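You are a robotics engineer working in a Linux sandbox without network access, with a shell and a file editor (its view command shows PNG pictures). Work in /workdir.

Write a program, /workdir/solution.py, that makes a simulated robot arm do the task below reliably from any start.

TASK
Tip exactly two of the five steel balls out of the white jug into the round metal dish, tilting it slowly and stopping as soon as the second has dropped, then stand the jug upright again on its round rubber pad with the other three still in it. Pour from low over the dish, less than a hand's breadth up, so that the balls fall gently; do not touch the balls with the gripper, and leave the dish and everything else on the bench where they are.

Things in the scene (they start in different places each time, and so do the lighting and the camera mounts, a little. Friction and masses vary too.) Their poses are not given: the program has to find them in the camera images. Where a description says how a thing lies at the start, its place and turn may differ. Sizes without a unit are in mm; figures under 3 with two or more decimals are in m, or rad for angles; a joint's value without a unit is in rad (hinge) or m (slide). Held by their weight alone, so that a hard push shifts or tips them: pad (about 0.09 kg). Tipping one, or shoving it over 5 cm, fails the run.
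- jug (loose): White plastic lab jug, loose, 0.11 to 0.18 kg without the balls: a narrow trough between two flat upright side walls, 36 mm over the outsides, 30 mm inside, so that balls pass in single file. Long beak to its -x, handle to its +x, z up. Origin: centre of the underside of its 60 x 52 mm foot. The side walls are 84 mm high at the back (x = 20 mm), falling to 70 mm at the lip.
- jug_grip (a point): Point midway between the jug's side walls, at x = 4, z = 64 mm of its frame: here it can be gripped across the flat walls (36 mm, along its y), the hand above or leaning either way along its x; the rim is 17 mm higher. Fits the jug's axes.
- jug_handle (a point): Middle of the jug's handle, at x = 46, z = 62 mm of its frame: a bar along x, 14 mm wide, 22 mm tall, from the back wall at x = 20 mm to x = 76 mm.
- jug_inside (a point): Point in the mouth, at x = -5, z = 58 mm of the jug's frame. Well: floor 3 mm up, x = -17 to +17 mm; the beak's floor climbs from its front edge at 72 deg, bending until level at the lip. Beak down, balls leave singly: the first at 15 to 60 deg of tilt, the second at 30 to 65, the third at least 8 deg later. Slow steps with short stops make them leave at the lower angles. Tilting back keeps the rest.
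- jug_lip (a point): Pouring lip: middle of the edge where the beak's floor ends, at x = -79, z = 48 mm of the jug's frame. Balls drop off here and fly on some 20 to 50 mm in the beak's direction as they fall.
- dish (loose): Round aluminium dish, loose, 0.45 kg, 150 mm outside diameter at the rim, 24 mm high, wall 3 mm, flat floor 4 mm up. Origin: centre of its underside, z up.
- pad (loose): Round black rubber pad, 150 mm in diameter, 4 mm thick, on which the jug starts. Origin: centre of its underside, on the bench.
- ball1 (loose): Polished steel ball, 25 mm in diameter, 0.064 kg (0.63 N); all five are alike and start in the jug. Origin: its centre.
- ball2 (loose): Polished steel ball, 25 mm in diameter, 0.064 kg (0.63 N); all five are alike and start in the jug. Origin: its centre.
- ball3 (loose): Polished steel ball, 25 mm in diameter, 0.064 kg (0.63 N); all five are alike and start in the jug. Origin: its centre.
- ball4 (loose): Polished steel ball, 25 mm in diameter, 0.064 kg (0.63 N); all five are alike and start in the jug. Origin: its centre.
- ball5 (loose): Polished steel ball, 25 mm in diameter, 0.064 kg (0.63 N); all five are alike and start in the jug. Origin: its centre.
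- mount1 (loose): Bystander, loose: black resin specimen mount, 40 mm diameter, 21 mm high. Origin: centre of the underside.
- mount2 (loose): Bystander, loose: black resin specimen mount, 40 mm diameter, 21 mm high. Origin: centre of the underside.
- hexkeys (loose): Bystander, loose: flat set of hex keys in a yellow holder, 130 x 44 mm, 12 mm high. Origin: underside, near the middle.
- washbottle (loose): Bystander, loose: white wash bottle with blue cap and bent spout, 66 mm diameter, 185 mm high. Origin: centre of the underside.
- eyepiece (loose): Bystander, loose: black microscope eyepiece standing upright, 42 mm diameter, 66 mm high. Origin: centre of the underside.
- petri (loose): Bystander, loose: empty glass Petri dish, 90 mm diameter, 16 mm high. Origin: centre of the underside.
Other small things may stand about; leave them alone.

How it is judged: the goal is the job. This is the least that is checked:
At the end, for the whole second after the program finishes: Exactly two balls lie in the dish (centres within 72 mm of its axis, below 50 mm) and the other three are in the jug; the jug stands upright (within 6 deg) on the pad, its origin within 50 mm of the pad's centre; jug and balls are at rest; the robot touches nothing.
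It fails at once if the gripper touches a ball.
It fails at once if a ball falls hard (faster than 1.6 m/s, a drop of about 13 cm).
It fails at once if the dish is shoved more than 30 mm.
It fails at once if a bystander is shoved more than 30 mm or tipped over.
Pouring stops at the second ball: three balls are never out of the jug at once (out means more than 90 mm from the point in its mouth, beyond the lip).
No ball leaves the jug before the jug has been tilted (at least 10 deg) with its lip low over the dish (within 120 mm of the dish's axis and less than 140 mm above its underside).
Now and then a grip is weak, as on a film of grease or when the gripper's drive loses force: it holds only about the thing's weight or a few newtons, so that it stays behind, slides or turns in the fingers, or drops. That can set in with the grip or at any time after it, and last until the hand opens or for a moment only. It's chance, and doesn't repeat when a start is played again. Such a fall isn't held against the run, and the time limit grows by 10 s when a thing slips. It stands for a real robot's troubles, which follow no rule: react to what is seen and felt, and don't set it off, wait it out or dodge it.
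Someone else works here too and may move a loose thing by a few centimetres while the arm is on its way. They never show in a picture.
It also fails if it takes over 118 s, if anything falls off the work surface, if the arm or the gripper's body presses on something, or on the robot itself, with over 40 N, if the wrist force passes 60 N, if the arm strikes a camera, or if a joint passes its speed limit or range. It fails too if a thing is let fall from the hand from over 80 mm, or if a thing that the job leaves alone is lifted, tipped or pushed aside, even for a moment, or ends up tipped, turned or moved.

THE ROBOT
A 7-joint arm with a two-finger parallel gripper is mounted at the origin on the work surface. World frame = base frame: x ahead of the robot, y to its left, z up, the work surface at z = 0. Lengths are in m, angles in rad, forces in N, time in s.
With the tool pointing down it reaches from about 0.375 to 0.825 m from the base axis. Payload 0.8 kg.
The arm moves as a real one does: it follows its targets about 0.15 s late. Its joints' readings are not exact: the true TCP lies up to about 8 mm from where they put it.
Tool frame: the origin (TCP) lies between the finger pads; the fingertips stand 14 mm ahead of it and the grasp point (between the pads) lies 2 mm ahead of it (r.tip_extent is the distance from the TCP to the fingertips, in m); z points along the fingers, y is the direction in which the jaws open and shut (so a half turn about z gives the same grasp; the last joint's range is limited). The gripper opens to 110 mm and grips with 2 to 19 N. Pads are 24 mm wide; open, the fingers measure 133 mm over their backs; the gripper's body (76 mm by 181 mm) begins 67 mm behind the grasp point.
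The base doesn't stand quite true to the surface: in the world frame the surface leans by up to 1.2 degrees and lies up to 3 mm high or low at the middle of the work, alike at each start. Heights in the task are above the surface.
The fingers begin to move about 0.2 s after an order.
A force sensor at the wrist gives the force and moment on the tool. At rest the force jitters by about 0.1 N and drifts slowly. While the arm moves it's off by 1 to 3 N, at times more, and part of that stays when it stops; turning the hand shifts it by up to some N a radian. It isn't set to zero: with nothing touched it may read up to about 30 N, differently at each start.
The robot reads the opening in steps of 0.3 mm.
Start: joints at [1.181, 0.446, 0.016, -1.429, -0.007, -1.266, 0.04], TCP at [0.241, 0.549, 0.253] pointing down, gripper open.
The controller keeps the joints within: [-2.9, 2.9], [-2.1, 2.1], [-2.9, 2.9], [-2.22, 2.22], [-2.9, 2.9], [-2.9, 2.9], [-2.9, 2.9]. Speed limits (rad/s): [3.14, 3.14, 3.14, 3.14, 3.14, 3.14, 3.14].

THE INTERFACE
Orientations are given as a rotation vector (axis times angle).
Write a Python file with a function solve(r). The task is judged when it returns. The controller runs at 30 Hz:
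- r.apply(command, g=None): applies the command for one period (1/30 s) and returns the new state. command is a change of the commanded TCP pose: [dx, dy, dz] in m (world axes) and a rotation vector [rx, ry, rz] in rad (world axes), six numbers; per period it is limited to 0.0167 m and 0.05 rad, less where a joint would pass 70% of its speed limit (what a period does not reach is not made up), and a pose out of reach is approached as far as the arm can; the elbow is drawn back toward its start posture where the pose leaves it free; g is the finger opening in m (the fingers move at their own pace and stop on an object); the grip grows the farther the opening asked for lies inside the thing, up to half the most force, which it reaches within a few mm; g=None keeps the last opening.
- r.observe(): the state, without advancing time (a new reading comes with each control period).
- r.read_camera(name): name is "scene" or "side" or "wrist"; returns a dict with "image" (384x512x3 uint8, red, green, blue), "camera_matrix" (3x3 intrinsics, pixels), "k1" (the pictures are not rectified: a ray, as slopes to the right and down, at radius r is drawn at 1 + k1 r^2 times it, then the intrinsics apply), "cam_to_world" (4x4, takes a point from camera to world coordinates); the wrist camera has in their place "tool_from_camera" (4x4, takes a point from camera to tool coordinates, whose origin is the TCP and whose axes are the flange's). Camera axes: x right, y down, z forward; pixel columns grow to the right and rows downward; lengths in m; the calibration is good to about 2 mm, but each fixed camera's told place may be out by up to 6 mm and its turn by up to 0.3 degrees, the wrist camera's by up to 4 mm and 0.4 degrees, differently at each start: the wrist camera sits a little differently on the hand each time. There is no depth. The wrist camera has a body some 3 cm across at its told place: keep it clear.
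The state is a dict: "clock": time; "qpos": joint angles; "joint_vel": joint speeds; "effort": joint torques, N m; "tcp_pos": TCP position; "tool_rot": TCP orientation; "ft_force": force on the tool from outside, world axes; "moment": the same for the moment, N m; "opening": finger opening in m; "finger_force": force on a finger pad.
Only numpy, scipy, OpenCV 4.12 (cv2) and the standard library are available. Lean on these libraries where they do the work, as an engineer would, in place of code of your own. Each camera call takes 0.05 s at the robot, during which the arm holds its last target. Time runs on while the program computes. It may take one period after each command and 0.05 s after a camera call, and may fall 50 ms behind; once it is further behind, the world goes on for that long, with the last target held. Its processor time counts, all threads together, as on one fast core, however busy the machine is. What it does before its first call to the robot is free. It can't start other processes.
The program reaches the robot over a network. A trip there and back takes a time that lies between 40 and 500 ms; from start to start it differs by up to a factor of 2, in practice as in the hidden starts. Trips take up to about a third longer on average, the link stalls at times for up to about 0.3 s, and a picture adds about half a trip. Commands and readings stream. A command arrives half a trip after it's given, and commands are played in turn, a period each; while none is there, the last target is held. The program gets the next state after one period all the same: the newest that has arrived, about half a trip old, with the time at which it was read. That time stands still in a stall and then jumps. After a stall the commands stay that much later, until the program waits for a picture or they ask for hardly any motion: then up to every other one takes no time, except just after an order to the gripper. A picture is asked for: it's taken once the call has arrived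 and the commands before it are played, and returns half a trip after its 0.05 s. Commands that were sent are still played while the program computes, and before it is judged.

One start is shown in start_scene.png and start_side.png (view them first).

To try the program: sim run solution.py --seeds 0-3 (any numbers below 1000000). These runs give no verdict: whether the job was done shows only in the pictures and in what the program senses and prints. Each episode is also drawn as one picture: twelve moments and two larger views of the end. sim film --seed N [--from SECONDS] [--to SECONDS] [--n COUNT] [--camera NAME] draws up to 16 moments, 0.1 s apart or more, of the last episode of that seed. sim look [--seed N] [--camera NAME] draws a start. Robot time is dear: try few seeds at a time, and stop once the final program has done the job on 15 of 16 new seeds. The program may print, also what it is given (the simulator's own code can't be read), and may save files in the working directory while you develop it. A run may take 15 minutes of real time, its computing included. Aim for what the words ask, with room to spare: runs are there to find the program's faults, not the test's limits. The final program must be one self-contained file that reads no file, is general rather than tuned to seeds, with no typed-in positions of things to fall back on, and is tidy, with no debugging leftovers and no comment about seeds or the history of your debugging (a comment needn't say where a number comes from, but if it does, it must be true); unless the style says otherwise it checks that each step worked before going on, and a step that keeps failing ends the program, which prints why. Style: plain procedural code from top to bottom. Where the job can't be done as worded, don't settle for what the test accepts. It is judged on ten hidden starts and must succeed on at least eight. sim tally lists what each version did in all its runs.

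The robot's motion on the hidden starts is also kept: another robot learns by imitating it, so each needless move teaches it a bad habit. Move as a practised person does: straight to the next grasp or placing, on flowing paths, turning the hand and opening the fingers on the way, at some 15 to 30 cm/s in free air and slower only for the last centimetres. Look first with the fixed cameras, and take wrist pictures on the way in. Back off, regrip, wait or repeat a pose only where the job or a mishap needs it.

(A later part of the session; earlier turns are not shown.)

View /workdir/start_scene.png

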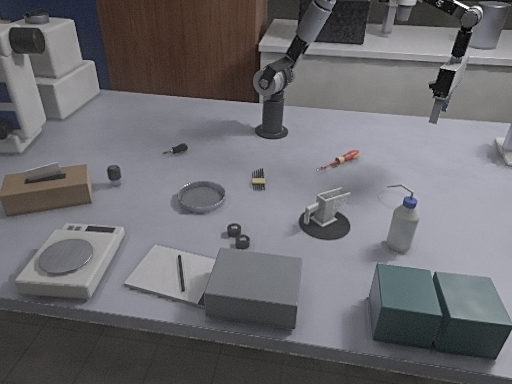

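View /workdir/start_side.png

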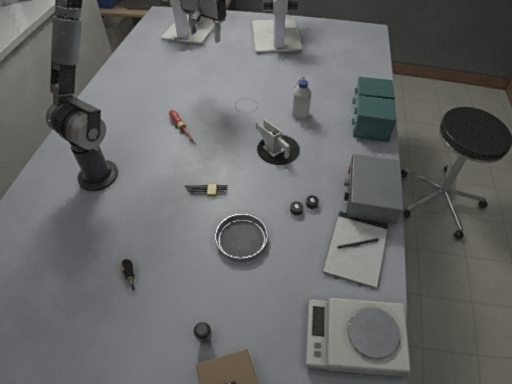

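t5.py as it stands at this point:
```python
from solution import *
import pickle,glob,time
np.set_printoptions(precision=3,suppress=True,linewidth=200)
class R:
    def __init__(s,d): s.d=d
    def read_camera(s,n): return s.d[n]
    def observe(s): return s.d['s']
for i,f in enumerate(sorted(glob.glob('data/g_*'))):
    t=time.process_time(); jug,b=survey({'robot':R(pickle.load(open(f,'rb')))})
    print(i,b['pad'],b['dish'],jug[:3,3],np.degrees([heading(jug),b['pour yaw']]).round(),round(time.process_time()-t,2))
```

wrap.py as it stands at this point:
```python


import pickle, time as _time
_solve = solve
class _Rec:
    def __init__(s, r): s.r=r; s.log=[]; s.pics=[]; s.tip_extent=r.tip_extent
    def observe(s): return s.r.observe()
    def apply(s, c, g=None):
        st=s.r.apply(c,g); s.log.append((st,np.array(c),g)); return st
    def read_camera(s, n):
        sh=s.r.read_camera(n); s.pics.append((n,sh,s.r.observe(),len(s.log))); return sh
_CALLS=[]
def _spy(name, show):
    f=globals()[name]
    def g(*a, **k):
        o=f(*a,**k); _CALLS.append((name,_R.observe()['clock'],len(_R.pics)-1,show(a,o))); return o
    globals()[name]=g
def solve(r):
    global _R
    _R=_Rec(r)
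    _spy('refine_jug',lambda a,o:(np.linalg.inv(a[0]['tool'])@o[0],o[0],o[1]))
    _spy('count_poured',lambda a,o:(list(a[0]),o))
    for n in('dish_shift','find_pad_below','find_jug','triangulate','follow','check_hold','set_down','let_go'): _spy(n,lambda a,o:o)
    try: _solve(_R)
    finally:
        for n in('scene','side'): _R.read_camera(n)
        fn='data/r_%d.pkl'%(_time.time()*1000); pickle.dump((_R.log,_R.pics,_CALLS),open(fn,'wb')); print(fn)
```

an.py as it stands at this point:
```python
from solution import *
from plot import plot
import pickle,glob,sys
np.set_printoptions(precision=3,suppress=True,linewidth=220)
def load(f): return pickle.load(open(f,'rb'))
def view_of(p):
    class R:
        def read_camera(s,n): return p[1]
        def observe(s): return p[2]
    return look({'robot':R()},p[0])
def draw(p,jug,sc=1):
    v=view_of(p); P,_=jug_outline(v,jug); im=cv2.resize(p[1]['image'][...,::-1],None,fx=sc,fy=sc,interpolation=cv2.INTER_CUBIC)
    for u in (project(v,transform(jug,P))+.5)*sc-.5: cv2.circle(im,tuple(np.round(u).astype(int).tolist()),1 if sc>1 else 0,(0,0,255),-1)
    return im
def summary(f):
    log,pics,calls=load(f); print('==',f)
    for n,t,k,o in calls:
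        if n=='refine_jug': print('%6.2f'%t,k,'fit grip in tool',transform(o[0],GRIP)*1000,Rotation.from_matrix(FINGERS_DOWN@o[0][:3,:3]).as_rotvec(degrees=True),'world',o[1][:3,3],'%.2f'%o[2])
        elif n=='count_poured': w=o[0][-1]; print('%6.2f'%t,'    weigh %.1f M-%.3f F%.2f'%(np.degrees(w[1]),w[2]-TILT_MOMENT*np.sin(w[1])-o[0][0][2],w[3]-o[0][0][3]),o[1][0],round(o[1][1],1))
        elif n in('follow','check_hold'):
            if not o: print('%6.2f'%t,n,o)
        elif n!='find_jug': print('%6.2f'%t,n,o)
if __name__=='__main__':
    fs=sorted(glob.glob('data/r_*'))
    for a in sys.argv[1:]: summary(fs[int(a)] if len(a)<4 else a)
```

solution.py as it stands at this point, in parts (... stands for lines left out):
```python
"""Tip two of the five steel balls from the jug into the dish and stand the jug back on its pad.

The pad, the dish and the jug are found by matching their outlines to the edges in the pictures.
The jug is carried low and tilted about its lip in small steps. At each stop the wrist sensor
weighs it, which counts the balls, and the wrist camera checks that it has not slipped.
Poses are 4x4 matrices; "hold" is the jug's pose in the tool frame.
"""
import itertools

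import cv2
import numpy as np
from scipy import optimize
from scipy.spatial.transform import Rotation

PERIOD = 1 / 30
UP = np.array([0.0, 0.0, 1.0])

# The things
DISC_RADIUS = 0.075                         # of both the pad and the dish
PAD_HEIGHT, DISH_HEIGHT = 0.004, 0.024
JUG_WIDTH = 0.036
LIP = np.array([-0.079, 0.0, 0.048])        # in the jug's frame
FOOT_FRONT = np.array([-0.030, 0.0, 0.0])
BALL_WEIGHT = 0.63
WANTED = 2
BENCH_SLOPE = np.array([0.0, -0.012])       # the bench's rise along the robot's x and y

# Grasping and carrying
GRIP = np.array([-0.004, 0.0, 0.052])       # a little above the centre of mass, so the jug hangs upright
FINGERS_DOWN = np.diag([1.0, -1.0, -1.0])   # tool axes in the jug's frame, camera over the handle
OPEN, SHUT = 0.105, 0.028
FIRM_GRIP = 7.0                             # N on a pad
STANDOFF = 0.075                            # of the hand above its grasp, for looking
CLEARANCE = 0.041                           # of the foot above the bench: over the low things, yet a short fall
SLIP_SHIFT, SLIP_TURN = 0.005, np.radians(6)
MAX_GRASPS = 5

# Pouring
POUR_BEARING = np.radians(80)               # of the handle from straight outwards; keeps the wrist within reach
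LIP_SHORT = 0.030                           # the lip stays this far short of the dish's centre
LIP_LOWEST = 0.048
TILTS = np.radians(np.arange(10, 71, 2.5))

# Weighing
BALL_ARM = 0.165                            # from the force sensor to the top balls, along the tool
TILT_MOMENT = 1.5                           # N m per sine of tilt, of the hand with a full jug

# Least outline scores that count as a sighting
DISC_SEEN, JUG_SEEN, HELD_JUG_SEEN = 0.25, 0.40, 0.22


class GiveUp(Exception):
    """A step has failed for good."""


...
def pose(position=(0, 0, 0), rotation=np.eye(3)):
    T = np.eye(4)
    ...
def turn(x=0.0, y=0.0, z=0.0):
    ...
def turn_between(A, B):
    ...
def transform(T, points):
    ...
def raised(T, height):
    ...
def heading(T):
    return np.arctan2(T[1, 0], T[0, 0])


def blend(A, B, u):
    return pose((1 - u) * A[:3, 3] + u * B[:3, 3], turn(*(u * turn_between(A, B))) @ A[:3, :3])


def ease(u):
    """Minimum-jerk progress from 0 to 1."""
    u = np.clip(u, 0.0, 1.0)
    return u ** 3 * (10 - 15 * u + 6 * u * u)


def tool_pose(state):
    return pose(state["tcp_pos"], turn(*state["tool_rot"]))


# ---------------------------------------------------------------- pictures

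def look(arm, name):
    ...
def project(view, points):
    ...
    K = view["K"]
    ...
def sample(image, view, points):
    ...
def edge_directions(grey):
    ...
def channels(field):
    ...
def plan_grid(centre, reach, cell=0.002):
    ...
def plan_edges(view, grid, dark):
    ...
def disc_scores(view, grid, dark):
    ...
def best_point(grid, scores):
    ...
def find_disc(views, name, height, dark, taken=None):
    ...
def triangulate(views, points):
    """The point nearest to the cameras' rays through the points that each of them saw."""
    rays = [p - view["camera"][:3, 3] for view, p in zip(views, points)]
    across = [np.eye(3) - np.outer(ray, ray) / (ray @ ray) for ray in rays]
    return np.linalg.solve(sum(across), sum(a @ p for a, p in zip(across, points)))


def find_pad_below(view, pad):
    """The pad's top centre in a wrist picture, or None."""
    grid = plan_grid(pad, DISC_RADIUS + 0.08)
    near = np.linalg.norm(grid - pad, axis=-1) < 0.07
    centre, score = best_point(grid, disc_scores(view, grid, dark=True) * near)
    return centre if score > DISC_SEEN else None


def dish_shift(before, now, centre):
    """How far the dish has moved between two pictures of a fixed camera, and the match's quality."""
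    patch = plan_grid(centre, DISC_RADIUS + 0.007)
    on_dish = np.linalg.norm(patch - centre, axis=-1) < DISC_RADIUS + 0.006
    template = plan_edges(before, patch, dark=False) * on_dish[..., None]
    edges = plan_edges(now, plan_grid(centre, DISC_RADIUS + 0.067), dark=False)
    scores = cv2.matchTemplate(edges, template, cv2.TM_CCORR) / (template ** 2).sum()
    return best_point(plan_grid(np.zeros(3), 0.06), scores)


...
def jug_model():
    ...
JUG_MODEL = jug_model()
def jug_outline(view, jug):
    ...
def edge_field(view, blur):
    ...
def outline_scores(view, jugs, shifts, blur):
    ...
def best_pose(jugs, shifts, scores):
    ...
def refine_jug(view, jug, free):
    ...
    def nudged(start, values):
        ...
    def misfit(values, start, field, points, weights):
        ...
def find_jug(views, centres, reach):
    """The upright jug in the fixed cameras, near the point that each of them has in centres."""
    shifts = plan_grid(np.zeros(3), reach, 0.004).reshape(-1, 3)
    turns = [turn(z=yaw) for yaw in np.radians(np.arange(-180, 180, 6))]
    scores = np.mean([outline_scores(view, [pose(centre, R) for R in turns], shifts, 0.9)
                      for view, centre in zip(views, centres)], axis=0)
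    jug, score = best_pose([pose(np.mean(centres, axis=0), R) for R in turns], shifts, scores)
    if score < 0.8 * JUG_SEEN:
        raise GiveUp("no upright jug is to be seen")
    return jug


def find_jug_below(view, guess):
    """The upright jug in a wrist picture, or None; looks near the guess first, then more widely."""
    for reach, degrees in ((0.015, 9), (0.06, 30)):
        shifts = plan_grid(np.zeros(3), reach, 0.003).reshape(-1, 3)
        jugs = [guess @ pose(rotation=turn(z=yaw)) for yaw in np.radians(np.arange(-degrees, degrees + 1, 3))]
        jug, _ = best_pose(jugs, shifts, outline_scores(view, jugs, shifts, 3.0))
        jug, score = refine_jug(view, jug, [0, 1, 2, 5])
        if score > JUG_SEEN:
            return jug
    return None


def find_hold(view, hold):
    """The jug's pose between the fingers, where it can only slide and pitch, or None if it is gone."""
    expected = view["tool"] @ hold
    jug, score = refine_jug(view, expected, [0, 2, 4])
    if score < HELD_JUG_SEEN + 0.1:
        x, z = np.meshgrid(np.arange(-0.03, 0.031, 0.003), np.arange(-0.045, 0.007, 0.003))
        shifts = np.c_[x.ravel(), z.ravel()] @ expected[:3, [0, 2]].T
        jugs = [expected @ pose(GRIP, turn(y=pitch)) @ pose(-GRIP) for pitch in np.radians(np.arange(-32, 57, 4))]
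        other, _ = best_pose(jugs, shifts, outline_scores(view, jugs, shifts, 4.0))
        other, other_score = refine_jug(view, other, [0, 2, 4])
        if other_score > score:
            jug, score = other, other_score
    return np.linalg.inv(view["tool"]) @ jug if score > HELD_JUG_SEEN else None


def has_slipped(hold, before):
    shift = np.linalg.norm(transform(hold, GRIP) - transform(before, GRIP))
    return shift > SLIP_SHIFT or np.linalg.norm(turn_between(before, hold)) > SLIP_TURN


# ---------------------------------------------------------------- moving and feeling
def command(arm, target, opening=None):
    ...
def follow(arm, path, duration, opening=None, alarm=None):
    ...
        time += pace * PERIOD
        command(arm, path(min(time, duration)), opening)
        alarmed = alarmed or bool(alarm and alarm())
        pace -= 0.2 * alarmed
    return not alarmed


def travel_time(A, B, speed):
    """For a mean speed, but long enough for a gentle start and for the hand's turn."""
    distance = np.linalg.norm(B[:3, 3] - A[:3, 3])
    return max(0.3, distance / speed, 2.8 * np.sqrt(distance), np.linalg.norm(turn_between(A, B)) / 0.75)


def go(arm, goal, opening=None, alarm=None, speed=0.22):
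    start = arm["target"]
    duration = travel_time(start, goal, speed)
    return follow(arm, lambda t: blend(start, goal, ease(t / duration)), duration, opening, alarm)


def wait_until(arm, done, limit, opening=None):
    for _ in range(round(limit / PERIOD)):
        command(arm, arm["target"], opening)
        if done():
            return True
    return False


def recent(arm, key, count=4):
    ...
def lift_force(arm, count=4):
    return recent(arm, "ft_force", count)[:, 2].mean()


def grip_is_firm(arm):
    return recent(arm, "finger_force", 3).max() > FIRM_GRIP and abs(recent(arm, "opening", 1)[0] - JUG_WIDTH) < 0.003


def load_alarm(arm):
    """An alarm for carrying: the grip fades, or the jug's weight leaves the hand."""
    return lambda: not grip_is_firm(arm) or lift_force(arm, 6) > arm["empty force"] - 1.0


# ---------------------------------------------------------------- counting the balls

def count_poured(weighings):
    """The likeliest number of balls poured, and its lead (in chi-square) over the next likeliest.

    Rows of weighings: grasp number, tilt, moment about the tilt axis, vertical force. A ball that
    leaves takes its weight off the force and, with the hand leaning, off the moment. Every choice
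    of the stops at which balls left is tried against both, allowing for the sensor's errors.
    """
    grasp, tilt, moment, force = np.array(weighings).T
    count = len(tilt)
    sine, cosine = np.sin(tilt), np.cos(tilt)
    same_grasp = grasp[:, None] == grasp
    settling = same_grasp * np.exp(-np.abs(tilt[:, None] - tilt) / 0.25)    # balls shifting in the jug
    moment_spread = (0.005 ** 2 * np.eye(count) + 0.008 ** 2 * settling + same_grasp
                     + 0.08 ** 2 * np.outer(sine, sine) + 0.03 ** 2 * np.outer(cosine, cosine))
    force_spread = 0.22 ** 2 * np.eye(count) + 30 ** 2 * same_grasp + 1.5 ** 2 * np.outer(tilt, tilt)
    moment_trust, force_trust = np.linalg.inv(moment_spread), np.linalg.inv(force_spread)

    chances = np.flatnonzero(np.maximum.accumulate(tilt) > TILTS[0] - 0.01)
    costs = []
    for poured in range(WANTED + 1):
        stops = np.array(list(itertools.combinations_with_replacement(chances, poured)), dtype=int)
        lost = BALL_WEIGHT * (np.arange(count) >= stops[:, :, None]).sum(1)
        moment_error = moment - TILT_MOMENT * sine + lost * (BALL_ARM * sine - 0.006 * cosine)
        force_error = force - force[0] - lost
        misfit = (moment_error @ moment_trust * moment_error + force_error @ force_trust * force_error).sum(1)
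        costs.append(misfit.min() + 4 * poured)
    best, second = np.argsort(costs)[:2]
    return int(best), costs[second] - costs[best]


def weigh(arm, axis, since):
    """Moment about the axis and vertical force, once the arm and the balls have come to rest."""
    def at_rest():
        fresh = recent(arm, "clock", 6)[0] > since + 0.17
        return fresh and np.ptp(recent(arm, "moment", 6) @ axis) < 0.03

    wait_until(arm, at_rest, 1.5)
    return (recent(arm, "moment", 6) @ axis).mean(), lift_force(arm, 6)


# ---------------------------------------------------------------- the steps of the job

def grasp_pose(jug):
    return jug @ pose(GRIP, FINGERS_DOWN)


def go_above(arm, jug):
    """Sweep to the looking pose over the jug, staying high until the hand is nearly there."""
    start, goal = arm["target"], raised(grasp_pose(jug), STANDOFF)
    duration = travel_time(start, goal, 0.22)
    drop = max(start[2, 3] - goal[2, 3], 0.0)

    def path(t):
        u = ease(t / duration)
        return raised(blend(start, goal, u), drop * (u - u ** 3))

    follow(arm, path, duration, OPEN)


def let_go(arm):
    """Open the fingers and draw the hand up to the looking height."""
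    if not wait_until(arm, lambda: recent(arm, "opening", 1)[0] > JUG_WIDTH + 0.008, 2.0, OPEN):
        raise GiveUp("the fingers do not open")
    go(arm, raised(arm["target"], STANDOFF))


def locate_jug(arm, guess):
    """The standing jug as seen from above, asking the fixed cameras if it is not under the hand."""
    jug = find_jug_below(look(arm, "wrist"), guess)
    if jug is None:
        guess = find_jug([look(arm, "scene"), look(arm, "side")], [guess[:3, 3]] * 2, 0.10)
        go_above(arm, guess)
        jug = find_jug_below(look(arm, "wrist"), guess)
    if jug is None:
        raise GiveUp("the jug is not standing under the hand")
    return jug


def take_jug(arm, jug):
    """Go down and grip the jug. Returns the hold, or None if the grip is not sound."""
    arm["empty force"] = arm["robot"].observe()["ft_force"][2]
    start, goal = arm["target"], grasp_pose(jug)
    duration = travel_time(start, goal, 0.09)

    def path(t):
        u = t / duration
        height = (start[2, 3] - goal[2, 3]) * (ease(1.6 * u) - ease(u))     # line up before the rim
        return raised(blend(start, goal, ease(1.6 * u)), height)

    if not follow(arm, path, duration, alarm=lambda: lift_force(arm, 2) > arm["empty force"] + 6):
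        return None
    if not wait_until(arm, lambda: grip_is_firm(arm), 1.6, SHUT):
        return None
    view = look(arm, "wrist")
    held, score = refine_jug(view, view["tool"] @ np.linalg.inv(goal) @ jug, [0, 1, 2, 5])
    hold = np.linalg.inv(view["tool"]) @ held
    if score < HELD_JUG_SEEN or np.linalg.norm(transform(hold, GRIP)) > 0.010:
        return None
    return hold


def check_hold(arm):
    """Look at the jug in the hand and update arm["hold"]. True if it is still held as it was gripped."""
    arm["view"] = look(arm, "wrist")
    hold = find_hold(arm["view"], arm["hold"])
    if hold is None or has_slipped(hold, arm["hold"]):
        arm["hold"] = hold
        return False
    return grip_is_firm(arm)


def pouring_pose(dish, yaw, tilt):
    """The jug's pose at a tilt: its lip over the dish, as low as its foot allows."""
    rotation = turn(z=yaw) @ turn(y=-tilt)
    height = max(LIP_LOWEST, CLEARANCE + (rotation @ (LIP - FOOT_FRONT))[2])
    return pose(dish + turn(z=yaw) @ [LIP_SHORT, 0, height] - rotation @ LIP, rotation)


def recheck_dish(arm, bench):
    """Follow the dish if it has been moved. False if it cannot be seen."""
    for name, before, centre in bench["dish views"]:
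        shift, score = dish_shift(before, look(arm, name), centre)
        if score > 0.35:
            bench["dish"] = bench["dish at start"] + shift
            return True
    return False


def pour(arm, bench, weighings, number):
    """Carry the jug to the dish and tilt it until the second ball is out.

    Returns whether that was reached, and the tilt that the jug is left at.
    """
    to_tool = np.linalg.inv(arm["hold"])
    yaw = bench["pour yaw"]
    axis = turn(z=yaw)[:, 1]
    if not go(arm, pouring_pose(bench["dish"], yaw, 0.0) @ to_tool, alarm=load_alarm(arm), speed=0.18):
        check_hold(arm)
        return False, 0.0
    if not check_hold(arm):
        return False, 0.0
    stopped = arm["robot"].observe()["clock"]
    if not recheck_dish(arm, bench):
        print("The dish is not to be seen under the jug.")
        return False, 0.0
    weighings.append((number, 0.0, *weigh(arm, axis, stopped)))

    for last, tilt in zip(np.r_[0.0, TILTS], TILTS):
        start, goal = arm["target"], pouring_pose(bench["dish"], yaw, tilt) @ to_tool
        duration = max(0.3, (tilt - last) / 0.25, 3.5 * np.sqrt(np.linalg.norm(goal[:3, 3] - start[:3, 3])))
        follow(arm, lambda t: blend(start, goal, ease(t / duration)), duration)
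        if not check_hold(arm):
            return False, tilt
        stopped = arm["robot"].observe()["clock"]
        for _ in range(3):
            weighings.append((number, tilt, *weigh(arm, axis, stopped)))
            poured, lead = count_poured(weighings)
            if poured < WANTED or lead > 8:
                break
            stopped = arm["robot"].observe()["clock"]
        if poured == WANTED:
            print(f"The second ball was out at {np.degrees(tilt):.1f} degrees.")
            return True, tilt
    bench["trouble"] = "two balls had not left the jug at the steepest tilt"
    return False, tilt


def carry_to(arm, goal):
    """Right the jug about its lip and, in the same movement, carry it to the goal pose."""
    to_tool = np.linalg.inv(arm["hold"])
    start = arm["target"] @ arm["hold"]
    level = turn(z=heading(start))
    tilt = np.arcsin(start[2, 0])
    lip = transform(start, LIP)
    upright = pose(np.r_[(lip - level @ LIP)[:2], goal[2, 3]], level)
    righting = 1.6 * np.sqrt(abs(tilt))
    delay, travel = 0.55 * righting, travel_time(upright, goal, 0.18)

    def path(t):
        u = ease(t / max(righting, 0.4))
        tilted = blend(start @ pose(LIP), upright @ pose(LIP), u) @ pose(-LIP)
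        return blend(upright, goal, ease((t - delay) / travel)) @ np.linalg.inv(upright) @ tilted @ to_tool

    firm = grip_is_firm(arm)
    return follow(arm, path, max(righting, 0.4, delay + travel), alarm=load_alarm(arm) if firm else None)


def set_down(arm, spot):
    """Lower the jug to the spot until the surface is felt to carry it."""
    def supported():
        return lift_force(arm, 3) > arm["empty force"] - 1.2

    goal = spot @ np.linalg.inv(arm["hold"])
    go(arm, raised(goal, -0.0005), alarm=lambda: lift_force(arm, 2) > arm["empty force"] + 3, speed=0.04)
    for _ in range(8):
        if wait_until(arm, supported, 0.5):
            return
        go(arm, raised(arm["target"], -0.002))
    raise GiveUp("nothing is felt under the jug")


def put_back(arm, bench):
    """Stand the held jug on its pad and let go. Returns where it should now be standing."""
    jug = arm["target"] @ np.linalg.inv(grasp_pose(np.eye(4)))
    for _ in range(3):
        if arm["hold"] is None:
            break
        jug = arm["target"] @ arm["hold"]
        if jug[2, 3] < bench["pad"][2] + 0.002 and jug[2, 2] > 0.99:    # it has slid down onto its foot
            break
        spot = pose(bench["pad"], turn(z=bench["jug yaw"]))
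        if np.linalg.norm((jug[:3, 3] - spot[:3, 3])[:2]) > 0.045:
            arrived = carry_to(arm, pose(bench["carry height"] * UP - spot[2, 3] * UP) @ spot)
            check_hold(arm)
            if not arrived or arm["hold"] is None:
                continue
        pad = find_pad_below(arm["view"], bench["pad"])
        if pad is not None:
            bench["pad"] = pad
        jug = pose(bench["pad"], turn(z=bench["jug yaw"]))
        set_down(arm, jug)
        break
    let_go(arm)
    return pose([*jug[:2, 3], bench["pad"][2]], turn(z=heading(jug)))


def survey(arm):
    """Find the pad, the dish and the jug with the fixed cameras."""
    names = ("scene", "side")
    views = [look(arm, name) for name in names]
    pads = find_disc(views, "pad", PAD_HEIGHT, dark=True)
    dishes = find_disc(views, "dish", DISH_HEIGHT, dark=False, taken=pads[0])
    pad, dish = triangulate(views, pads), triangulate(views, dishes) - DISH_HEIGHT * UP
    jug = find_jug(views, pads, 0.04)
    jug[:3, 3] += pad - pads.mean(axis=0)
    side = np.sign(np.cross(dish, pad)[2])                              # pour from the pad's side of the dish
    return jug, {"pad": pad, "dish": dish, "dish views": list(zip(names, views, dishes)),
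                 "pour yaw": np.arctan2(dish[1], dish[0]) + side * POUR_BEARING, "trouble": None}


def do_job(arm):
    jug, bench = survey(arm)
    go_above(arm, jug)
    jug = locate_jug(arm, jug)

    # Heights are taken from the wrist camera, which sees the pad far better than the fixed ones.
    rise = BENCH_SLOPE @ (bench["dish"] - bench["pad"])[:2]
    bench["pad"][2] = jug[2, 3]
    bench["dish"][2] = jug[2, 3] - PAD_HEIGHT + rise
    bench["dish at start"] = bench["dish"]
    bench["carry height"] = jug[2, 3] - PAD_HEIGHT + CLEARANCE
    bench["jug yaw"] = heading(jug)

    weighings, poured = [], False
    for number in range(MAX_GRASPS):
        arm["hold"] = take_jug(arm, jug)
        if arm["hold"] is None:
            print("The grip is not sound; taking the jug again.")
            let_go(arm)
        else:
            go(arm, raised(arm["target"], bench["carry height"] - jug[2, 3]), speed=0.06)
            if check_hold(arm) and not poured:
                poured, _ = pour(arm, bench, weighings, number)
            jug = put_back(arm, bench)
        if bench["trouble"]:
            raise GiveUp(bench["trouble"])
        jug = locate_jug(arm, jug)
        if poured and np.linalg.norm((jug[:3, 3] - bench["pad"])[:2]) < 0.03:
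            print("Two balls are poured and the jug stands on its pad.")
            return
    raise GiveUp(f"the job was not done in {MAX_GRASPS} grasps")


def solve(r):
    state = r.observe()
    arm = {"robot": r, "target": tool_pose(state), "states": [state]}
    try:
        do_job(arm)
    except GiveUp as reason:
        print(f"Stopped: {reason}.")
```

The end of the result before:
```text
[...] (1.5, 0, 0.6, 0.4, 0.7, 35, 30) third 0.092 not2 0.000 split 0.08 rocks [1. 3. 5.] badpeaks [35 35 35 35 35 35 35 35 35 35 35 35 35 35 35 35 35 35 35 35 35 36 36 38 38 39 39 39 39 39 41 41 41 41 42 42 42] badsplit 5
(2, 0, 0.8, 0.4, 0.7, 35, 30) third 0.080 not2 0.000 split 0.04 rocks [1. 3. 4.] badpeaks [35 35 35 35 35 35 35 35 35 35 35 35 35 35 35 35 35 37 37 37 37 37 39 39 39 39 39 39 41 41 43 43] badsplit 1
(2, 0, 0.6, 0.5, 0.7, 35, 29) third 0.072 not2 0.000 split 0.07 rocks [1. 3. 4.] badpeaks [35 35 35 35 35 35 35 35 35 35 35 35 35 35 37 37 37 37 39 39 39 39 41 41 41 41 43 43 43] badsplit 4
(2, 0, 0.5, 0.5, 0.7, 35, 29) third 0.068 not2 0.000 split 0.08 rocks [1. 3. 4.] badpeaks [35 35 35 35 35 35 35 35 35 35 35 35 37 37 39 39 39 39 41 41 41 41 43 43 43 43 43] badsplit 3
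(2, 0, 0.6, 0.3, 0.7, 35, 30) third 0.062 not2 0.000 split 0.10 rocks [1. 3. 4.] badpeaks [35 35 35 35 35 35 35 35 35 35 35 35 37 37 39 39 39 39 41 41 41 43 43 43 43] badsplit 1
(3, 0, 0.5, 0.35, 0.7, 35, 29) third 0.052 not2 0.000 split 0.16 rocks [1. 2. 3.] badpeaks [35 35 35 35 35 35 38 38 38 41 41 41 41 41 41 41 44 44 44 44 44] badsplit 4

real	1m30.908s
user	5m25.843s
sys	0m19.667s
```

```bash
cd /workdir; cat > v8.py <<'E'
from an import *
fs=sorted(glob.glob('data/r_*'))[4:]
for f in fs:
    log,pics,calls=load(f)
    A=lambda k:np.array([l[0][k] for l in log]); t=A('clock'); R=Rotation.from_rotvec(A('tool_rot')).as_matrix(); M=-np.einsum('nji,nj->ni',R,A('moment'))[:,1]; th=np.arccos(-R[:,2,2])
    k=np.flatnonzero((th>np.radians(1.5))&(th<np.radians(31.5))&(np.gradient(t)>0)); k=k[:len(k)//6*6].reshape(-1,6)
    s=np.sin(th[k]).mean(1); m=np.median(M[k]-1.5*np.sin(th[k]),1); F=A('ft_force')[k,2].mean(1)
    c=np.polyfit(s,m,1); print(f[-10:-4],c[0].round(2),np.round((m-np.polyval(c,s))*1000).astype(int)); c=np.polyfit(s,F,1); print('    F',c[0].round(2),np.round((F-np.polyval(c,s))*10).astype(int))
    k=np.flatnonzero((th>np.radians(1.5))&(th<np.radians(34))); print('    quad',np.linalg.lstsq(np.c_[np.sin(th[k]),np.cos(th[k]),th[k]*0+1],M[k])[0])
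E
python3 v8.py
```

```text
412827 0.11 [-25  22  -7   7   1   9  -2   7  -2   1   3   4 -25  27   2  -9 -21   1   0  -3   4   7  -3 -26  16  12]
    F -0.16 [ 1  1 -2 -3  2  3 -1  0  1  1 -2  0 -3 -3  0  1  1 -1  0 -1  1  0  2  3 -1  0]
    quad [ 1.664  0.159 -0.186]
418833 -0.06 [ -2  -9   6   5   3  -3   7   5  -2   4   7 -17  -9  -5   5   4 -11  10 -12   4   2   3  -9  13   7  -4]
    F 0.3 [ 0  2  0 -1 -3  0  0 -2  2 -1  1  1  4  3  1  0 -1 -1 -2 -3 -2 -2  0  2  1  0]
    quad [ 1.48   0.153 -0.205]
420690 0.39 [ -8   6  10   7  -4 -16  -3  -5   3   3   7   5  12 -13   3  -8  -3   1 -12  16  -4  -7  11  20 -20]
    F 1.03 [ 0  1 -1  2 -2 -1 -1  1  1  1 -3  0 -1  2  2  0  1 -1  1  1  1  0  1 -2 -3]
    quad [ 1.827 -0.187 -0.044]
437119 -0.01 [ -5   3   3  -1   1   0   4   1  -2   0   0   1  -4   2 -10  -7 -11   9   2  -7  24   0  -6  -8  22 -10]
    F -0.01 [-1  0  0 -1  1  2  1 -1 -1  1  0  2  1 -1 -1  1  2 -1 -2  0 -3  0  0  2  0  0]
    quad [ 1.447 -0.05   0.119]
458171 0.14 [ -8  33   1   5 -13 -24  -6  -4 -10 -19   0  -4  -6  24  -9  -6  16   3   9 -13   2  13   0  13   1   2]
    F 0.32 [ 2  1  1 -1 -3 -4  0 -1  0  2  0 -1  1  2  2 -1 -1  0 -2 -1 -1  4  3  2  0 -4]
    quad [ 1.401 -0.691  0.107]
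462355 -0.08 [-12  14  -6   1  -1   4  16 -14   4   1  12 -19   9 -14 -11  -6   7   0   7   6   5  -4   8  -3   1  -6]
    F 0.18 [-3  0  4  2 -3  0  0 -1 -2  1  0 -1  2  2  2 -1  0 -1 -2 -1  1  0  0  0  0  1]
    quad [ 1.506  0.307 -0.246]
463505 -0.1 [  6  12  -3  -1  -9  -3  -5  -8 -10  -6   6   4  -9  -2   1   6  13 -13  -8   1   4   4   0  12   8]
    F 0.05 [ 0  1  1  0 -1  1  0 -2 -2 -3 -3 -1  2 -1  2  2  1  1  1 -1 -1  0  1 -1  1]
    quad [ 1.325 -0.178  0.012]
```

```bash
cd /workdir; python3 - <<'E'
s=open('solution.py').read()
def rep(a,b):
    global s
    assert s.count(a)==1,(s.count(a),a); s=s.replace(a,b)
def between(a,b,new):
    global s
    i=s.index(a); j=s.index(b,i) if b else len(s); s=s[:i]+new+s[j:]
between('The pad, the dish and the jug are found','Poses are','''The pad, the dish and the jug are found by matching their outlines to the edges in the pictures.
The jug is carried low and tilted slowly about its lip. The wrist sensor weighs it, which counts
the balls, and the wrist camera checks at each stop that it has not slipped in the fingers.

The top two balls tend to give way together, and their tumble can carry a third along if the jug
stays tilted that far. So the last degrees are covered in small tips, easing back after each.

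''')
rep('''BENCH_SLOPE = np.array([0.0, -0.012])       # the bench's rise along the robot's x and y
''','')
rep('''FOOT_FRONT = np.array([-0.030, 0.0, 0.0])
''','''FOOT_ENDS = np.array([[-0.030, 0.0, 0.0], [0.030, 0.0, 0.0]])
''')
between('SLIP_SHIFT, SLIP_TURN','MAX_GRASPS','''SLIP = (0.004, np.radians(5))               # a shift or turn in the fingers that counts as a slip
BAD_SLIP = (0.014, np.radians(14))          # ... and one that calls for a new grasp
''')
between('LIP_LOWEST','\n# Weighing','''SAFE_TILT = np.radians(30)                  # the lower three balls stay in, even when jostled
TIPS = np.radians(np.arange(33, 71, 2.5))   # the tilts that the jug is tipped to in turn
MOST_EASING = np.radians(12)
TILT_TIME, TIP_TIME, EASING_TIME = 5.0, 0.7, 0.42
''')
rep("TILT_MOMENT = 1.5  ","TILT_MOMENT = 1.55 ")
rep("# N m per sine of tilt, of the hand with a full jug\n","# N m per sine of tilt, of the hand with a full jug\nBATCH = 6                                   # readings to a weighing\n")
between('def ease(u):','def tool_pose','''def ease(time, duration):
    """Progress from 0 to 1: a smooth start, a steady speed if there is time, a smooth stop."""
    ramp = min(0.6, duration / 2)

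    def covered(t):
        t = max(t, 0.0)
        return t - ramp / 2 if t > ramp else t / 2 - ramp / (2 * np.pi) * np.sin(np.pi * t / ramp)

    return (covered(time) - covered(time - duration + ramp)) / (duration - ramp)


''')
rep('''        jug, score = refine_jug(view, jug, [0, 1, 2, 5])
        if score > JUG_SEEN:''','''        ray = jug[:3, 3] + GRIP[2] * UP - view["camera"][:3, 3]
        fits = [refine_jug(view, pose(ray * rise / ray[2]) @ jug, [0, 1, 2, 5]) for rise in (-0.008, 0.0, 0.008)]
        jug, score = max(fits, key=lambda fit: fit[1])
        if score > JUG_SEEN:''')
rep("DISC_SEEN, JUG_SEEN, HELD_JUG_SEEN = 0.25, 0.40, 0.22","DISC_SEEN, JUG_SEEN_AFAR, JUG_SEEN_BELOW, JUG_SEEN_HELD = 0.25, 0.32, 0.50, 0.20")
s=s.replace("0.8 * JUG_SEEN:","JUG_SEEN_AFAR:").replace("score > JUG_SEEN:","score > JUG_SEEN_BELOW:").replace("HELD_JUG_SEEN + 0.1","0.34").replace("HELD_JUG_SEEN","JUG_SEEN_HELD")
rep("    if score < 0.34:\n","    if score < 2 * JUG_SEEN_HELD:\n")
rep("if other_score > score:","if other_score > 1.15 * score:")
rep("np.arange(-0.045, 0.007, 0.003)","np.arange(-0.048, 0.007, 0.003)")
between('def has_slipped','# -----','''def differs(hold, other, limits):
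    shift = np.linalg.norm(transform(hold, GRIP) - transform(other, GRIP))
    return shift > limits[0] or np.linalg.norm(turn_between(other, hold)) > limits[1]


''')
between('def travel_time','def wait_until','''def travel_time(A, B, speed):
    """At the given cruising speed, but long enough for a gentle start and for the hand's turn."""
    distance = np.linalg.norm(B[:3, 3] - A[:3, 3])
    cruise = max(distance / speed, np.linalg.norm(turn_between(A, B)) / 1.1)
    return max(0.3, min(cruise + 0.6, 2 * cruise), 3.0 * np.sqrt(distance))


def go(arm, goal, speed, alarm=None):
    start = arm["target"]
    duration = travel_time(start, goal, speed)
    return follow(arm, lambda t: blend(start, goal, ease(t, duration)), duration, alarm=alarm)


''')
between('def load_alarm',None,'''def load_alarm(arm):
    """An alarm for carrying: the grip fades, or the jug's weight leaves the hand."""
    was_firm, force = grip_is_firm(arm), arm["robot"].observe()["ft_force"][2]
    first = len(arm["states"])

    def alarm():
        unloaded = len(arm["states"]) > first + BATCH and lift_force(arm, BATCH) > force + 2.5
        return unloaded or was_firm and not grip_is_firm(arm)

    return alarm


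# ---------------------------------------------------------------- counting the balls

def weighing(states, yaw, grasp, moving):
    """Grasp number, the hand's tilt, moment about the tilt axis, vertical force, and whether moving."""
    level = turn(z=yaw)
    tilts = np.arcsin([tool_pose(state)[:3, 2] @ level[:, 0] for state in states])
    moments = np.array([state["moment"] @ level[:, 1] for state in states]) - TILT_MOMENT * np.sin(tilts)
    return grasp, tilts.mean(), np.median(moments), np.median([state["ft_force"][2] for state in states]), moving


def steady_states(arm, yaw):
    """Fresh readings, once the arm and the balls have come to rest."""
    first = len(arm["states"])

    def steady():
        moments = recent(arm, "moment", BATCH) @ turn(z=yaw)[:, 1]
        return len(arm["states"]) >= first + BATCH + 2 and np.ptp(moments) < 0.03

    wait_until(arm, steady, 1.5)
    return arm["states"][-BATCH:]


def poured_misfits(weighings):
    """Chi-square of the weighings if none, one, two or three balls have left the jug.

    A ball that leaves takes its weight off the force and, with the hand leaning, off the moment.
    Every choice of when the balls left is tried, allowing for the sensor's unknown offsets, its
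    drift with tilt, its noise in motion, and the balls' settling in the jug.
    """
    grasp, tilt, moment, force, moving = np.array(weighings).T
    count = len(tilt)
    sine, cosine = np.sin(tilt), np.cos(tilt)
    same_grasp = grasp[:, None] == grasp
    apart = np.abs(np.arange(count)[:, None] - np.arange(count))
    moment_spread = (np.diag(np.where(moving, 0.012, 0.005) ** 2) + 0.007 ** 2 * np.exp(-apart / 10) + same_grasp
                     + (0.25 ** 2 + 0.025 ** 2 * same_grasp) * np.outer(sine, sine)
                     + 0.1 ** 2 * np.outer(cosine, cosine))
    force_spread = (0.12 ** 2 * np.eye(count) + 0.18 ** 2 * np.exp(-apart / 1.5) + 30 ** 2 * same_grasp
                    + np.outer(tilt, tilt))
    moment_trust, force_trust = np.linalg.inv(moment_spread), np.linalg.inv(force_spread)

    chances = np.flatnonzero(np.maximum.accumulate(tilt) > np.radians(10))
    pairs = np.array(list(itertools.combinations_with_replacement(chances, 2)))
    misfits = []
    for moments_of_leaving in (pairs[:1, :0], chances[:, None], pairs, pairs[:, [0, 1, 1]]):
        lost = BALL_WEIGHT * (np.arange(count) >= moments_of_leaving[:, :, None]).sum(1)
        moment_error = moment + lost * (BALL_ARM * sine - 0.008 * cosine)
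        force_error = force - force[0] - lost
        misfit = (moment_error @ moment_trust * moment_error + force_error @ force_trust * force_error).sum(1)
        misfits.append(misfit.min() + 4 * moments_of_leaving.shape[1])
    return np.array(misfits)


def count_poured(arm, weighings, yaw, grasp):
    """Weigh the jug at rest, again if it is a close call whether to stop, and count the balls poured."""
    for _ in range(3):
        weighings.append(weighing(steady_states(arm, yaw), yaw, grasp, False))
        misfits = poured_misfits(weighings)
        if abs(misfits[:WANTED].min() - misfits[WANTED:].min()) > 7:
            break
    return int(misfits.argmin())


# ---------------------------------------------------------------- the steps of the job

def grasp_pose(jug):
    return jug @ pose(GRIP, FINGERS_DOWN)


def foot_height(jug):
    return transform(jug, FOOT_ENDS)[:, 2].min()


def is_on_pad(jug, bench):
    return np.linalg.norm((jug[:3, 3] - bench["pad"])[:2]) < 0.03 and jug[2, 2] > np.cos(np.radians(5))


def survey(arm):
    """Find the pad, the dish and the jug with the fixed cameras."""
    names = ("scene", "side")
    views = [look(arm, name) for name in names]
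    pads = find_disc(views, "pad", PAD_HEIGHT, dark=True)
    dishes = find_disc(views, "dish", DISH_HEIGHT, dark=False, taken=pads[0])
    pad, dish = triangulate(views, pads), triangulate(views, dishes)
    pad[2] = PAD_HEIGHT
    jug = pose(pad - pads.mean(axis=0)) @ find_jug(views, pads, 0.04)

    side = np.sign(np.cross(dish, pad)[2])          # pour from the pad's side of the dish
    yaw = np.arctan2(dish[1], dish[0]) + side * POUR_BEARING
    clearest_first = sorted(zip(names, views, dishes), key=lambda seen: (seen[1]["camera"][:3, 3] - dish) @ turn(z=yaw)[:, 0])
    return jug, {"pad": pad, "dish": dish[:2], "dish views": clearest_first, "pour yaw": yaw,
                 "jug yaw": heading(jug), "level": None, "weighings": [], "poured": 0, "trouble": None}


def go_above(arm, jug):
    """Sweep to the looking pose over the jug, staying high until the hand is nearly there."""
    start, goal = arm["target"], raised(grasp_pose(jug), STANDOFF)
    duration = travel_time(start, goal, 0.29)
    drop = max(start[2, 3] - goal[2, 3], 0.0)

    def path(t):
        u = ease(t, duration)
        return raised(blend(start, goal, u), drop * (u - u ** 3))

    follow(arm, path, duration, OPEN)


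def locate_jug(arm, bench, guess):
    """The standing jug as seen from above, asking the fixed cameras if it is not under the hand."""
    view = look(arm, "wrist")
    jug = find_jug_below(view, guess)
    if jug is None:
        guess = find_jug([look(arm, "scene"), look(arm, "side")], [guess[:3, 3]] * 2, 0.10)
        go_above(arm, guess)
        view = look(arm, "wrist")
        jug = find_jug_below(view, guess)
    if jug is None:
        raise GiveUp("the jug is not standing under the hand")
    if bench["level"] is None:
        bench["pad"][2] = jug[2, 3]
    jug[2, 3] = min(jug[2, 3], bench["pad"][2])
    follow_pad(view, bench)
    return jug


def follow_pad(view, bench):
    """Correct the pad's place if the wrist picture shows it."""
    grid = plan_grid(bench["pad"], DISC_RADIUS + 0.08)
    near = np.linalg.norm(grid - bench["pad"], axis=-1) < 0.07
    centre, score = best_point(grid, disc_scores(view, grid, dark=True) * near)
    if score > PAD_SEEN_BELOW:
        bench["pad"] = centre


def locate_dish(arm, bench):
    """Where the dish now stands on the bench, or None if no fixed camera sees it."""
    for name, before, centre in bench["dish views"]:
        shift, score = dish_shift(before, look(arm, name), centre)
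        if score > DISH_SEEN_AGAIN:
            return np.r_[bench["dish"], bench["level"]] + shift
    return None


def take_jug(arm, jug):
    """Go down and grip the jug. Returns the hold, or None if the grip is not sound."""
    arm["empty force"], arm["slips"] = arm["robot"].observe()["ft_force"][2], 0
    start, goal = arm["target"], grasp_pose(jug)
    duration = travel_time(start, goal, 0.16)

    def path(t):
        across = ease(t, 0.65 * duration)           # line up before the fingertips reach the rim
        return raised(blend(start, goal, across), (start[2, 3] - goal[2, 3]) * (across - ease(t, duration)))

    if not follow(arm, path, duration, alarm=lambda: lift_force(arm, 2) > arm["empty force"] + 6):
        return None
    if not wait_until(arm, lambda: grip_is_firm(arm), 2.0, SHUT):
        return None
    view = look(arm, "wrist")
    held, score = refine_jug(view, view["tool"] @ np.linalg.inv(goal) @ jug, [0, 1, 2, 5])
    hold = np.linalg.inv(view["tool"]) @ held
    return hold if score > JUG_GRIPPED and np.linalg.norm(transform(hold, GRIP)) < 0.012 else None


def check_hold(arm):
    """Look at the jug in the hand and follow it if it has slipped. True if the grip is fit to go on with."""
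    arm["view"] = look(arm, "wrist")
    state = arm["robot"].observe()
    hold = find_hold(arm["view"], arm["hold"])
    if hold is None:
        print("The jug has left the hand.")
        arm["hold"] = None
        return False
    if differs(hold, arm["hold"], SLIP):
        print("The jug has slipped in the fingers.")
        arm["hold"] = hold
        arm["slips"] += 1
    intended = np.linalg.inv(grasp_pose(np.eye(4)))
    return state["finger_force"] > FIRM_GRIP and arm["slips"] < 2 and not differs(arm["hold"], intended, BAD_SLIP)


def carry(arm, goal):
    """Right the jug about its lip and, in the same movement, carry it to the goal. False if alarmed."""
    to_tool = np.linalg.inv(arm["hold"])
    start = arm["target"] @ arm["hold"]
    level = turn(z=heading(start))
    upright = pose(np.r_[(transform(start, LIP) - level @ LIP)[:2], goal[2, 3]], level)
    tilt = abs(np.arcsin(start[2, 0]))
    righting = max(0.5, 1.6 * np.sqrt(tilt))
    delay, travel = min(1.2 * tilt, 0.55 * righting), travel_time(upright, goal, 0.25)

    def path(t):
        righted = blend(start @ pose(LIP), upright @ pose(LIP), ease(t, righting)) @ pose(-LIP)
        return blend(upright, goal, ease(t - delay, travel)) @ np.linalg.inv(upright) @ righted @ to_tool

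    return follow(arm, path, max(righting, delay + travel), alarm=load_alarm(arm))


def pouring_pose(dish, yaw, tilt):
    """The jug's pose at a tilt: its lip over the dish, sinking as far as the foot's clearance allows."""
    rotation = turn(z=yaw) @ turn(y=-tilt)
    height = CLEARANCE + (turn(y=-min(tilt, SAFE_TILT)) @ (LIP - FOOT_ENDS[0]))[2]
    return pose(dish + turn(z=yaw) @ [LIP_SHORT, 0, height] - rotation @ LIP, rotation)


def tilt_jug(arm, dish, yaw, start, legs, alarm=None):
    """Tilt from start through the legs, each a tilt and the time to it, easing out any offset on the way."""
    to_tool = np.linalg.inv(arm["hold"])
    offset = arm["target"] @ np.linalg.inv(pouring_pose(dish, yaw, start) @ to_tool)
    tilts, times = np.r_[start, [leg[0] for leg in legs]], [leg[1] for leg in legs]
    begins = np.cumsum(times) - times

    def path(t):
        tilt = start + np.diff(tilts) @ [ease(t - begin, time) for begin, time in zip(begins, times)]
        tool = pouring_pose(dish, yaw, tilt) @ to_tool
        return blend(offset @ tool, tool, ease(t, min(times[0], 1.2)))

    return follow(arm, path, sum(times), alarm=alarm)


def pour(arm, bench, grasp):
    """Carry the jug to the dish and tilt it until the second ball is out or the grip fails."""
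    yaw, weighings = bench["pour yaw"], bench["weighings"]
    for _ in range(3):
        arrived = carry(arm, pouring_pose(np.r_[bench["dish"], bench["level"]], yaw, 0.0))
        if not check_hold(arm):
            return
        if arrived:
            break
    dish = locate_dish(arm, bench)
    if dish is None or not arrived:
        bench["trouble"] = "the jug could not be brought to the dish"
        return

    first = len(arm["states"])
    tilt_jug(arm, dish, yaw, 0.0, [(SAFE_TILT, TILT_TIME)])
    tilting = [weighing(arm["states"][i:i + BATCH], yaw, grasp, True)
               for i in range(first, len(arm["states"]) - BATCH, BATCH)]
    rest = SAFE_TILT
    for tip in [*TIPS, None]:
        sound = check_hold(arm)
        if arm["hold"] is None or foot_height(arm["target"] @ arm["hold"]) < bench["level"] + 0.025:
            return                                  # it may be leaning on something, which would upset the count
        weighings += tilting
        tilting = []
        bench["poured"] = count_poured(arm, weighings, yaw, grasp)
        if bench["poured"] >= WANTED or not sound:
            return
        if tip is not None:
            start, rest = rest, max(SAFE_TILT, tip - MOST_EASING)
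            tilt_jug(arm, dish, yaw, start, [(tip, TIP_TIME), (rest, EASING_TIME)])
    bench["trouble"] = "two balls had not left the jug at the steepest tilt"


def set_down(arm, spot):
    """Lower the jug to the spot until the surface is felt to carry it."""
    def supported():
        return lift_force(arm, 3) > arm["empty force"] - 1.0

    go(arm, raised(spot @ np.linalg.inv(arm["hold"]), 0.001), 0.08)
    for _ in range(7):
        if wait_until(arm, supported, 0.8):
            return
        go(arm, raised(arm["target"], -0.002), 0.02)
    raise GiveUp("nothing is felt under the jug")


def put_back(arm, bench):
    """Stand the jug on its pad, unless it has left the hand or has slid down to the bench."""
    for _ in range(4):
        if arm["hold"] is None:
            return
        jug = arm["target"] @ arm["hold"]
        if foot_height(jug) < bench["pad"][2] + 0.006:
            return
        if np.linalg.norm((jug[:3, 3] - bench["pad"])[:2]) < 0.045 and jug[2, 2] > 0.9:
            follow_pad(arm["view"], bench)
            set_down(arm, pose(bench["pad"], turn(z=heading(jug))))
            return
        carry(arm, pose(np.r_[bench["pad"][:2], bench["level"] + CLEARANCE], turn(z=bench["jug yaw"])))
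        check_hold(arm)
    raise GiveUp("the jug could not be brought back to its pad")


def let_go(arm):
    if not wait_until(arm, lambda: recent(arm, "opening", 1)[0] > JUG_WIDTH + 0.008, 2.0, OPEN):
        raise GiveUp("the fingers do not open")


def withdraw(arm, bench):
    """Draw the open hand straight up to the looking height; returns a jug's pose under it."""
    hand = arm["target"]
    jug = pose(np.r_[hand[:2, 3], bench["pad"][2]], turn(z=heading(hand))) @ pose(GRIP * [-1, 0, 0])
    go(arm, raised(grasp_pose(jug), STANDOFF), 0.18)
    return jug


def do_job(arm):
    jug, bench = survey(arm)
    go_above(arm, jug)
    jug = locate_jug(arm, bench, jug)
    bench["jug yaw"] = heading(jug)

    for grasp in range(MAX_GRASPS):
        arm["hold"] = take_jug(arm, jug)
        if arm["hold"] is None:
            print("The grip is not sound.")
        else:
            foot = foot_height(arm["target"] @ arm["hold"])
            if bench["level"] is None:              # the gripped jug gives the height in the arm's own terms
                bench["pad"][2], bench["level"] = foot, foot - PAD_HEIGHT
            go(arm, raised(arm["target"], bench["level"] + CLEARANCE - foot), 0.12)
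            if check_hold(arm) and bench["poured"] < WANTED:
                pour(arm, bench, grasp)
            put_back(arm, bench)
        let_go(arm)
        if bench["poured"] > WANTED:
            bench["trouble"] = "the jug has lost the weight of three balls"

        # With work still to do and the jug between the fingers, take it again from where the hand is.
        if arm["hold"] is not None and not bench["trouble"]:
            if bench["poured"] < WANTED or not is_on_pad(arm["target"] @ arm["hold"], bench):
                hold = find_hold(look(arm, "wrist"), arm["hold"])
                if hold is not None:
                    jug = arm["target"] @ hold
                    jug = raised(jug, min(0.0, bench["pad"][2] - foot_height(jug)))
                    continue

        below = withdraw(arm, bench)
        if bench["trouble"]:
            raise GiveUp(bench["trouble"])
        jug = locate_jug(arm, bench, below)
        if bench["poured"] == WANTED and is_on_pad(jug, bench):
            print("Two balls are poured and the jug stands on its pad.")
            return
    raise GiveUp(f"the job was not done in {MAX_GRASPS} grasps")


def solve(r):
    state = r.observe()
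    arm = {"robot": r, "target": tool_pose(state), "states": [state]}
    try:
        do_job(arm)
    except GiveUp as reason:
        print(f"Stopped: {reason}.")
''')
between('def find_pad_below','def dish_shift','')
rep("DISC_SEEN, JUG_SEEN_AFAR, JUG_SEEN_BELOW, JUG_SEEN_HELD = 0.25, 0.32, 0.50, 0.20","DISC_SEEN, PAD_SEEN_BELOW, DISH_SEEN_AGAIN = 0.25, 0.35, 0.35\nJUG_SEEN_AFAR, JUG_SEEN_BELOW, JUG_GRIPPED, JUG_SEEN_HELD = 0.32, 0.50, 0.30, 0.20")
open('solution.py','w').write(s)
w=open('wrap.py').read()
w=w.replace("_spy('count_poured',lambda a,o:(list(a[0]),o))","_spy('poured_misfits',lambda a,o:(list(a[0]),o)); _spy('follow_pad',lambda a,o:a[1]['pad'].copy()); _spy('find_hold',lambda a,o:o); _spy('best_point',lambda a,o:o)").replace("'find_pad_below',","")
open('wrap.py','w').write(w)
a=open('an.py').read()
i=a.index("        elif n=='count_poured'"); j=a.index("        elif n in('follow'")
a=a[:i]+"        elif n=='poured_misfits': w=o[0][-1]; print('%6.2f'%t,'    weigh',len(o[0]),'%.1f M %.3f F %.2f'%(np.degrees(w[1]),w[2]-o[0][0][2],w[3]-o[0][0][3]),o[1].round(1))\n        elif n=='find_hold': pass\n        elif n=='best_point':\n            if k>1: print('%6.2f'%t,n,o)\n"+a[j:]
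open('an.py','w').write(a)
E
cat > t6.py <<'E'
from an import *
import time
rng=np.random.default_rng(0)
for f in sorted(glob.glob('data/r_*')):
    log,pics,calls=load(f); v=view_of(pics[2]); g=[o for n,t,k,o in calls if n=='find_jug'][0]
    t=time.time(); j=find_jug_below(v,g); t=time.time()-t; sc=refine_jug(v,j,[0])[1]; errs=[]
    for i in range(5):
        a=rng.uniform(0,6.3); d=rng.uniform(.02,.055); t2=time.time()
        j2=find_jug_below(v,pose([d*np.cos(a),d*np.sin(a),rng.uniform(-.008,.008)])@g@pose(rotation=turn(z=rng.uniform(-.4,.4))))
        errs.append(-1 if j2 is None else np.linalg.norm(j2[:3,3]-j[:3,3])*1000)
    grid=plan_grid(j[:3,3],.155)
    print(f[-10:-4],j[:3,3],'%.2f %.2fs %.2fs'%(sc,t,time.time()-t2),np.round(errs,1),disc_scores(v,grid,True).max())
E
export OMP_NUM_THREADS=1 OPENBLAS_NUM_THREADS=1; python3 t6.py; python3 t5.py 2>&1 | head -30
```

```text
019043 [ 0.647 -0.12   0.011] 0.71 0.06s 0.54s [0.  0.1 0.1 0.  0.2] 0.76424754
025352 [0.542 0.16  0.006] 0.67 0.06s 0.53s [0.1 0.1 0.  0.1 0. ] 0.8963038
055401 [0.602 0.123 0.009] 0.67 0.07s 0.52s [0.1 0.1 0.1 0.1 0. ] 0.88175446
391221 [0.544 0.173 0.01 ] 0.69 0.06s 0.57s [0.1 0.  0.  0.2 0.1] 0.81239593
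412827 [ 0.647 -0.12   0.011] 0.71 0.06s 0.55s [0.4 0.3 0.4 0.4 0.3] 0.76222277
418833 [0.542 0.16  0.006] 0.67 0.06s 0.07s [0.4 0.1 0.2 0.1 0. ] 0.8963038
420690 [0.602 0.123 0.009] 0.66 0.06s 0.52s [11.4 11.4  0.4 11.2 11.3] 0.8853249
437119 [ 0.6   -0.183  0.008] 0.74 0.07s 0.07s [0.  0.1 0.  0.1 0. ] 0.8257183
458171 [ 0.525 -0.209  0.008] 0.74 0.06s 0.51s [0.2 0.3 0.1 0.  0.1] 0.8397715
462355 [0.611 0.202 0.009] 0.71 0.07s 0.07s [0.1 0.1 0.  0.1 0.1] 0.8439034
463505 [0.598 0.063 0.011] 0.71 0.07s 0.57s [0.  0.1 0.1 0.1 0.2] 0.77530086
0 [ 0.64  -0.112  0.004] [0.457 0.109] [ 0.648 -0.128  0.004] [ 12. -67.] 0.82
1 [0.589 0.099 0.004] [ 0.436 -0.226] [0.597 0.111 0.004] [-72.  53.] 0.79
2 [0.555 0.147 0.004] [ 0.394 -0.247] [0.547 0.155 0.004] [-48.  48.] 0.75
3 [ 0.577 -0.196  0.004] [0.502 0.257] [ 0.593 -0.192  0.004] [  0. -53.] 0.75
4 [0.53  0.174 0.004] [ 0.449 -0.138] [0.546 0.162 0.004] [18. 63.] 0.76
5 [ 0.534 -0.238  0.004] [0.572 0.118] [ 0.518 -0.214  0.004] [-36. -68.] 0.71
6 [0.595 0.193 0.004] [ 0.499 -0.172] [0.607 0.197 0.004] [-6. 61.] 0.72
7 [0.598 0.074 0.004] [ 0.491 -0.159] [0.602 0.058 0.004] [12. 62.] 0.73
8 [0.479 0.137 0.004] [ 0.429 -0.188] [0.463 0.141 0.004] [-42.  56.] 0.73
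9 [0.463 0.239 0.004] [ 0.562 -0.139] [0.447 0.231 0.004] [-24.  66.] 0.74
10 [ 0.533 -0.159  0.004] [0.498 0.254] [ 0.529 -0.139  0.004] [-12. -53.] 0.72
11 [ 0.422 -0.313  0.004] [0.359 0.257] [ 0.438 -0.317  0.004] [-24. -44.] 0.69
12 [0.472 0.282 0.004] [ 0.534 -0.154] [0.468 0.282 0.004] [-36.  64.] 0.74
13 [ 0.465 -0.339  0.004] [0.519 0.332] [ 0.489 -0.323  0.004] [ 18. -47.] 0.71
14 [0.492 0.271 0.004] [ 0.581 -0.188] [0.484 0.291 0.004] [48. 62.] 0.84
15 [0.538 0.34  0.004] [ 0.57 -0.2 ] [0.558 0.352 0.004] [-12.  61.] 0.83
16 [ 0.534 -0.259  0.004] [0.441 0.173] [ 0.522 -0.243  0.004] [  0. -59.] 0.79
17 [0.535 0.262 0.004] [ 0.508 -0.206] [0.515 0.258 0.004] [ 6. 58.] 0.76
18 [0.552 0.25  0.004] [ 0.462 -0.091] [0.552 0.234 0.004] [24. 69.] 0.77
19 [0.537 0.125 0.004] [ 0.477 -0.322] [0.537 0.141 0.004] [-36.  46.] 0.76
20 [0.499 0.284 0.004] [ 0.504 -0.283] [0.511 0.296 0.004] [24. 51.] 0.77
21 [0.455 0.277 0.004] [ 0.538 -0.251] [0.463 0.281 0.004] [ 6. 55.] 0.78
22 [0.518 0.184 0.004] [ 0.511 -0.253] [0.498 0.188 0.004] [-42.  54.] 0.78
23 [0.479 0.142 0.004] [ 0.566 -0.151] [0.491 0.138 0.004] [-24.  65.] 0.76
24 [ 0.447 -0.24   0.004] [0.431 0.245] [ 0.455 -0.228  0.004] [ -6. -50.] 0.73
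25 [0.573 0.063 0.004] [ 0.399 -0.201] [0.557 0.059 0.004] [18. 53.] 0.73
26 [ 0.561 -0.152  0.004] [0.505 0.247] [ 0.557 -0.164  0.004] [-24. -54.] 0.73
27 [0.501 0.215 0.004] [ 0.48  -0.252] [0.493 0.235 0.004] [-36.  52.] 0.76
```

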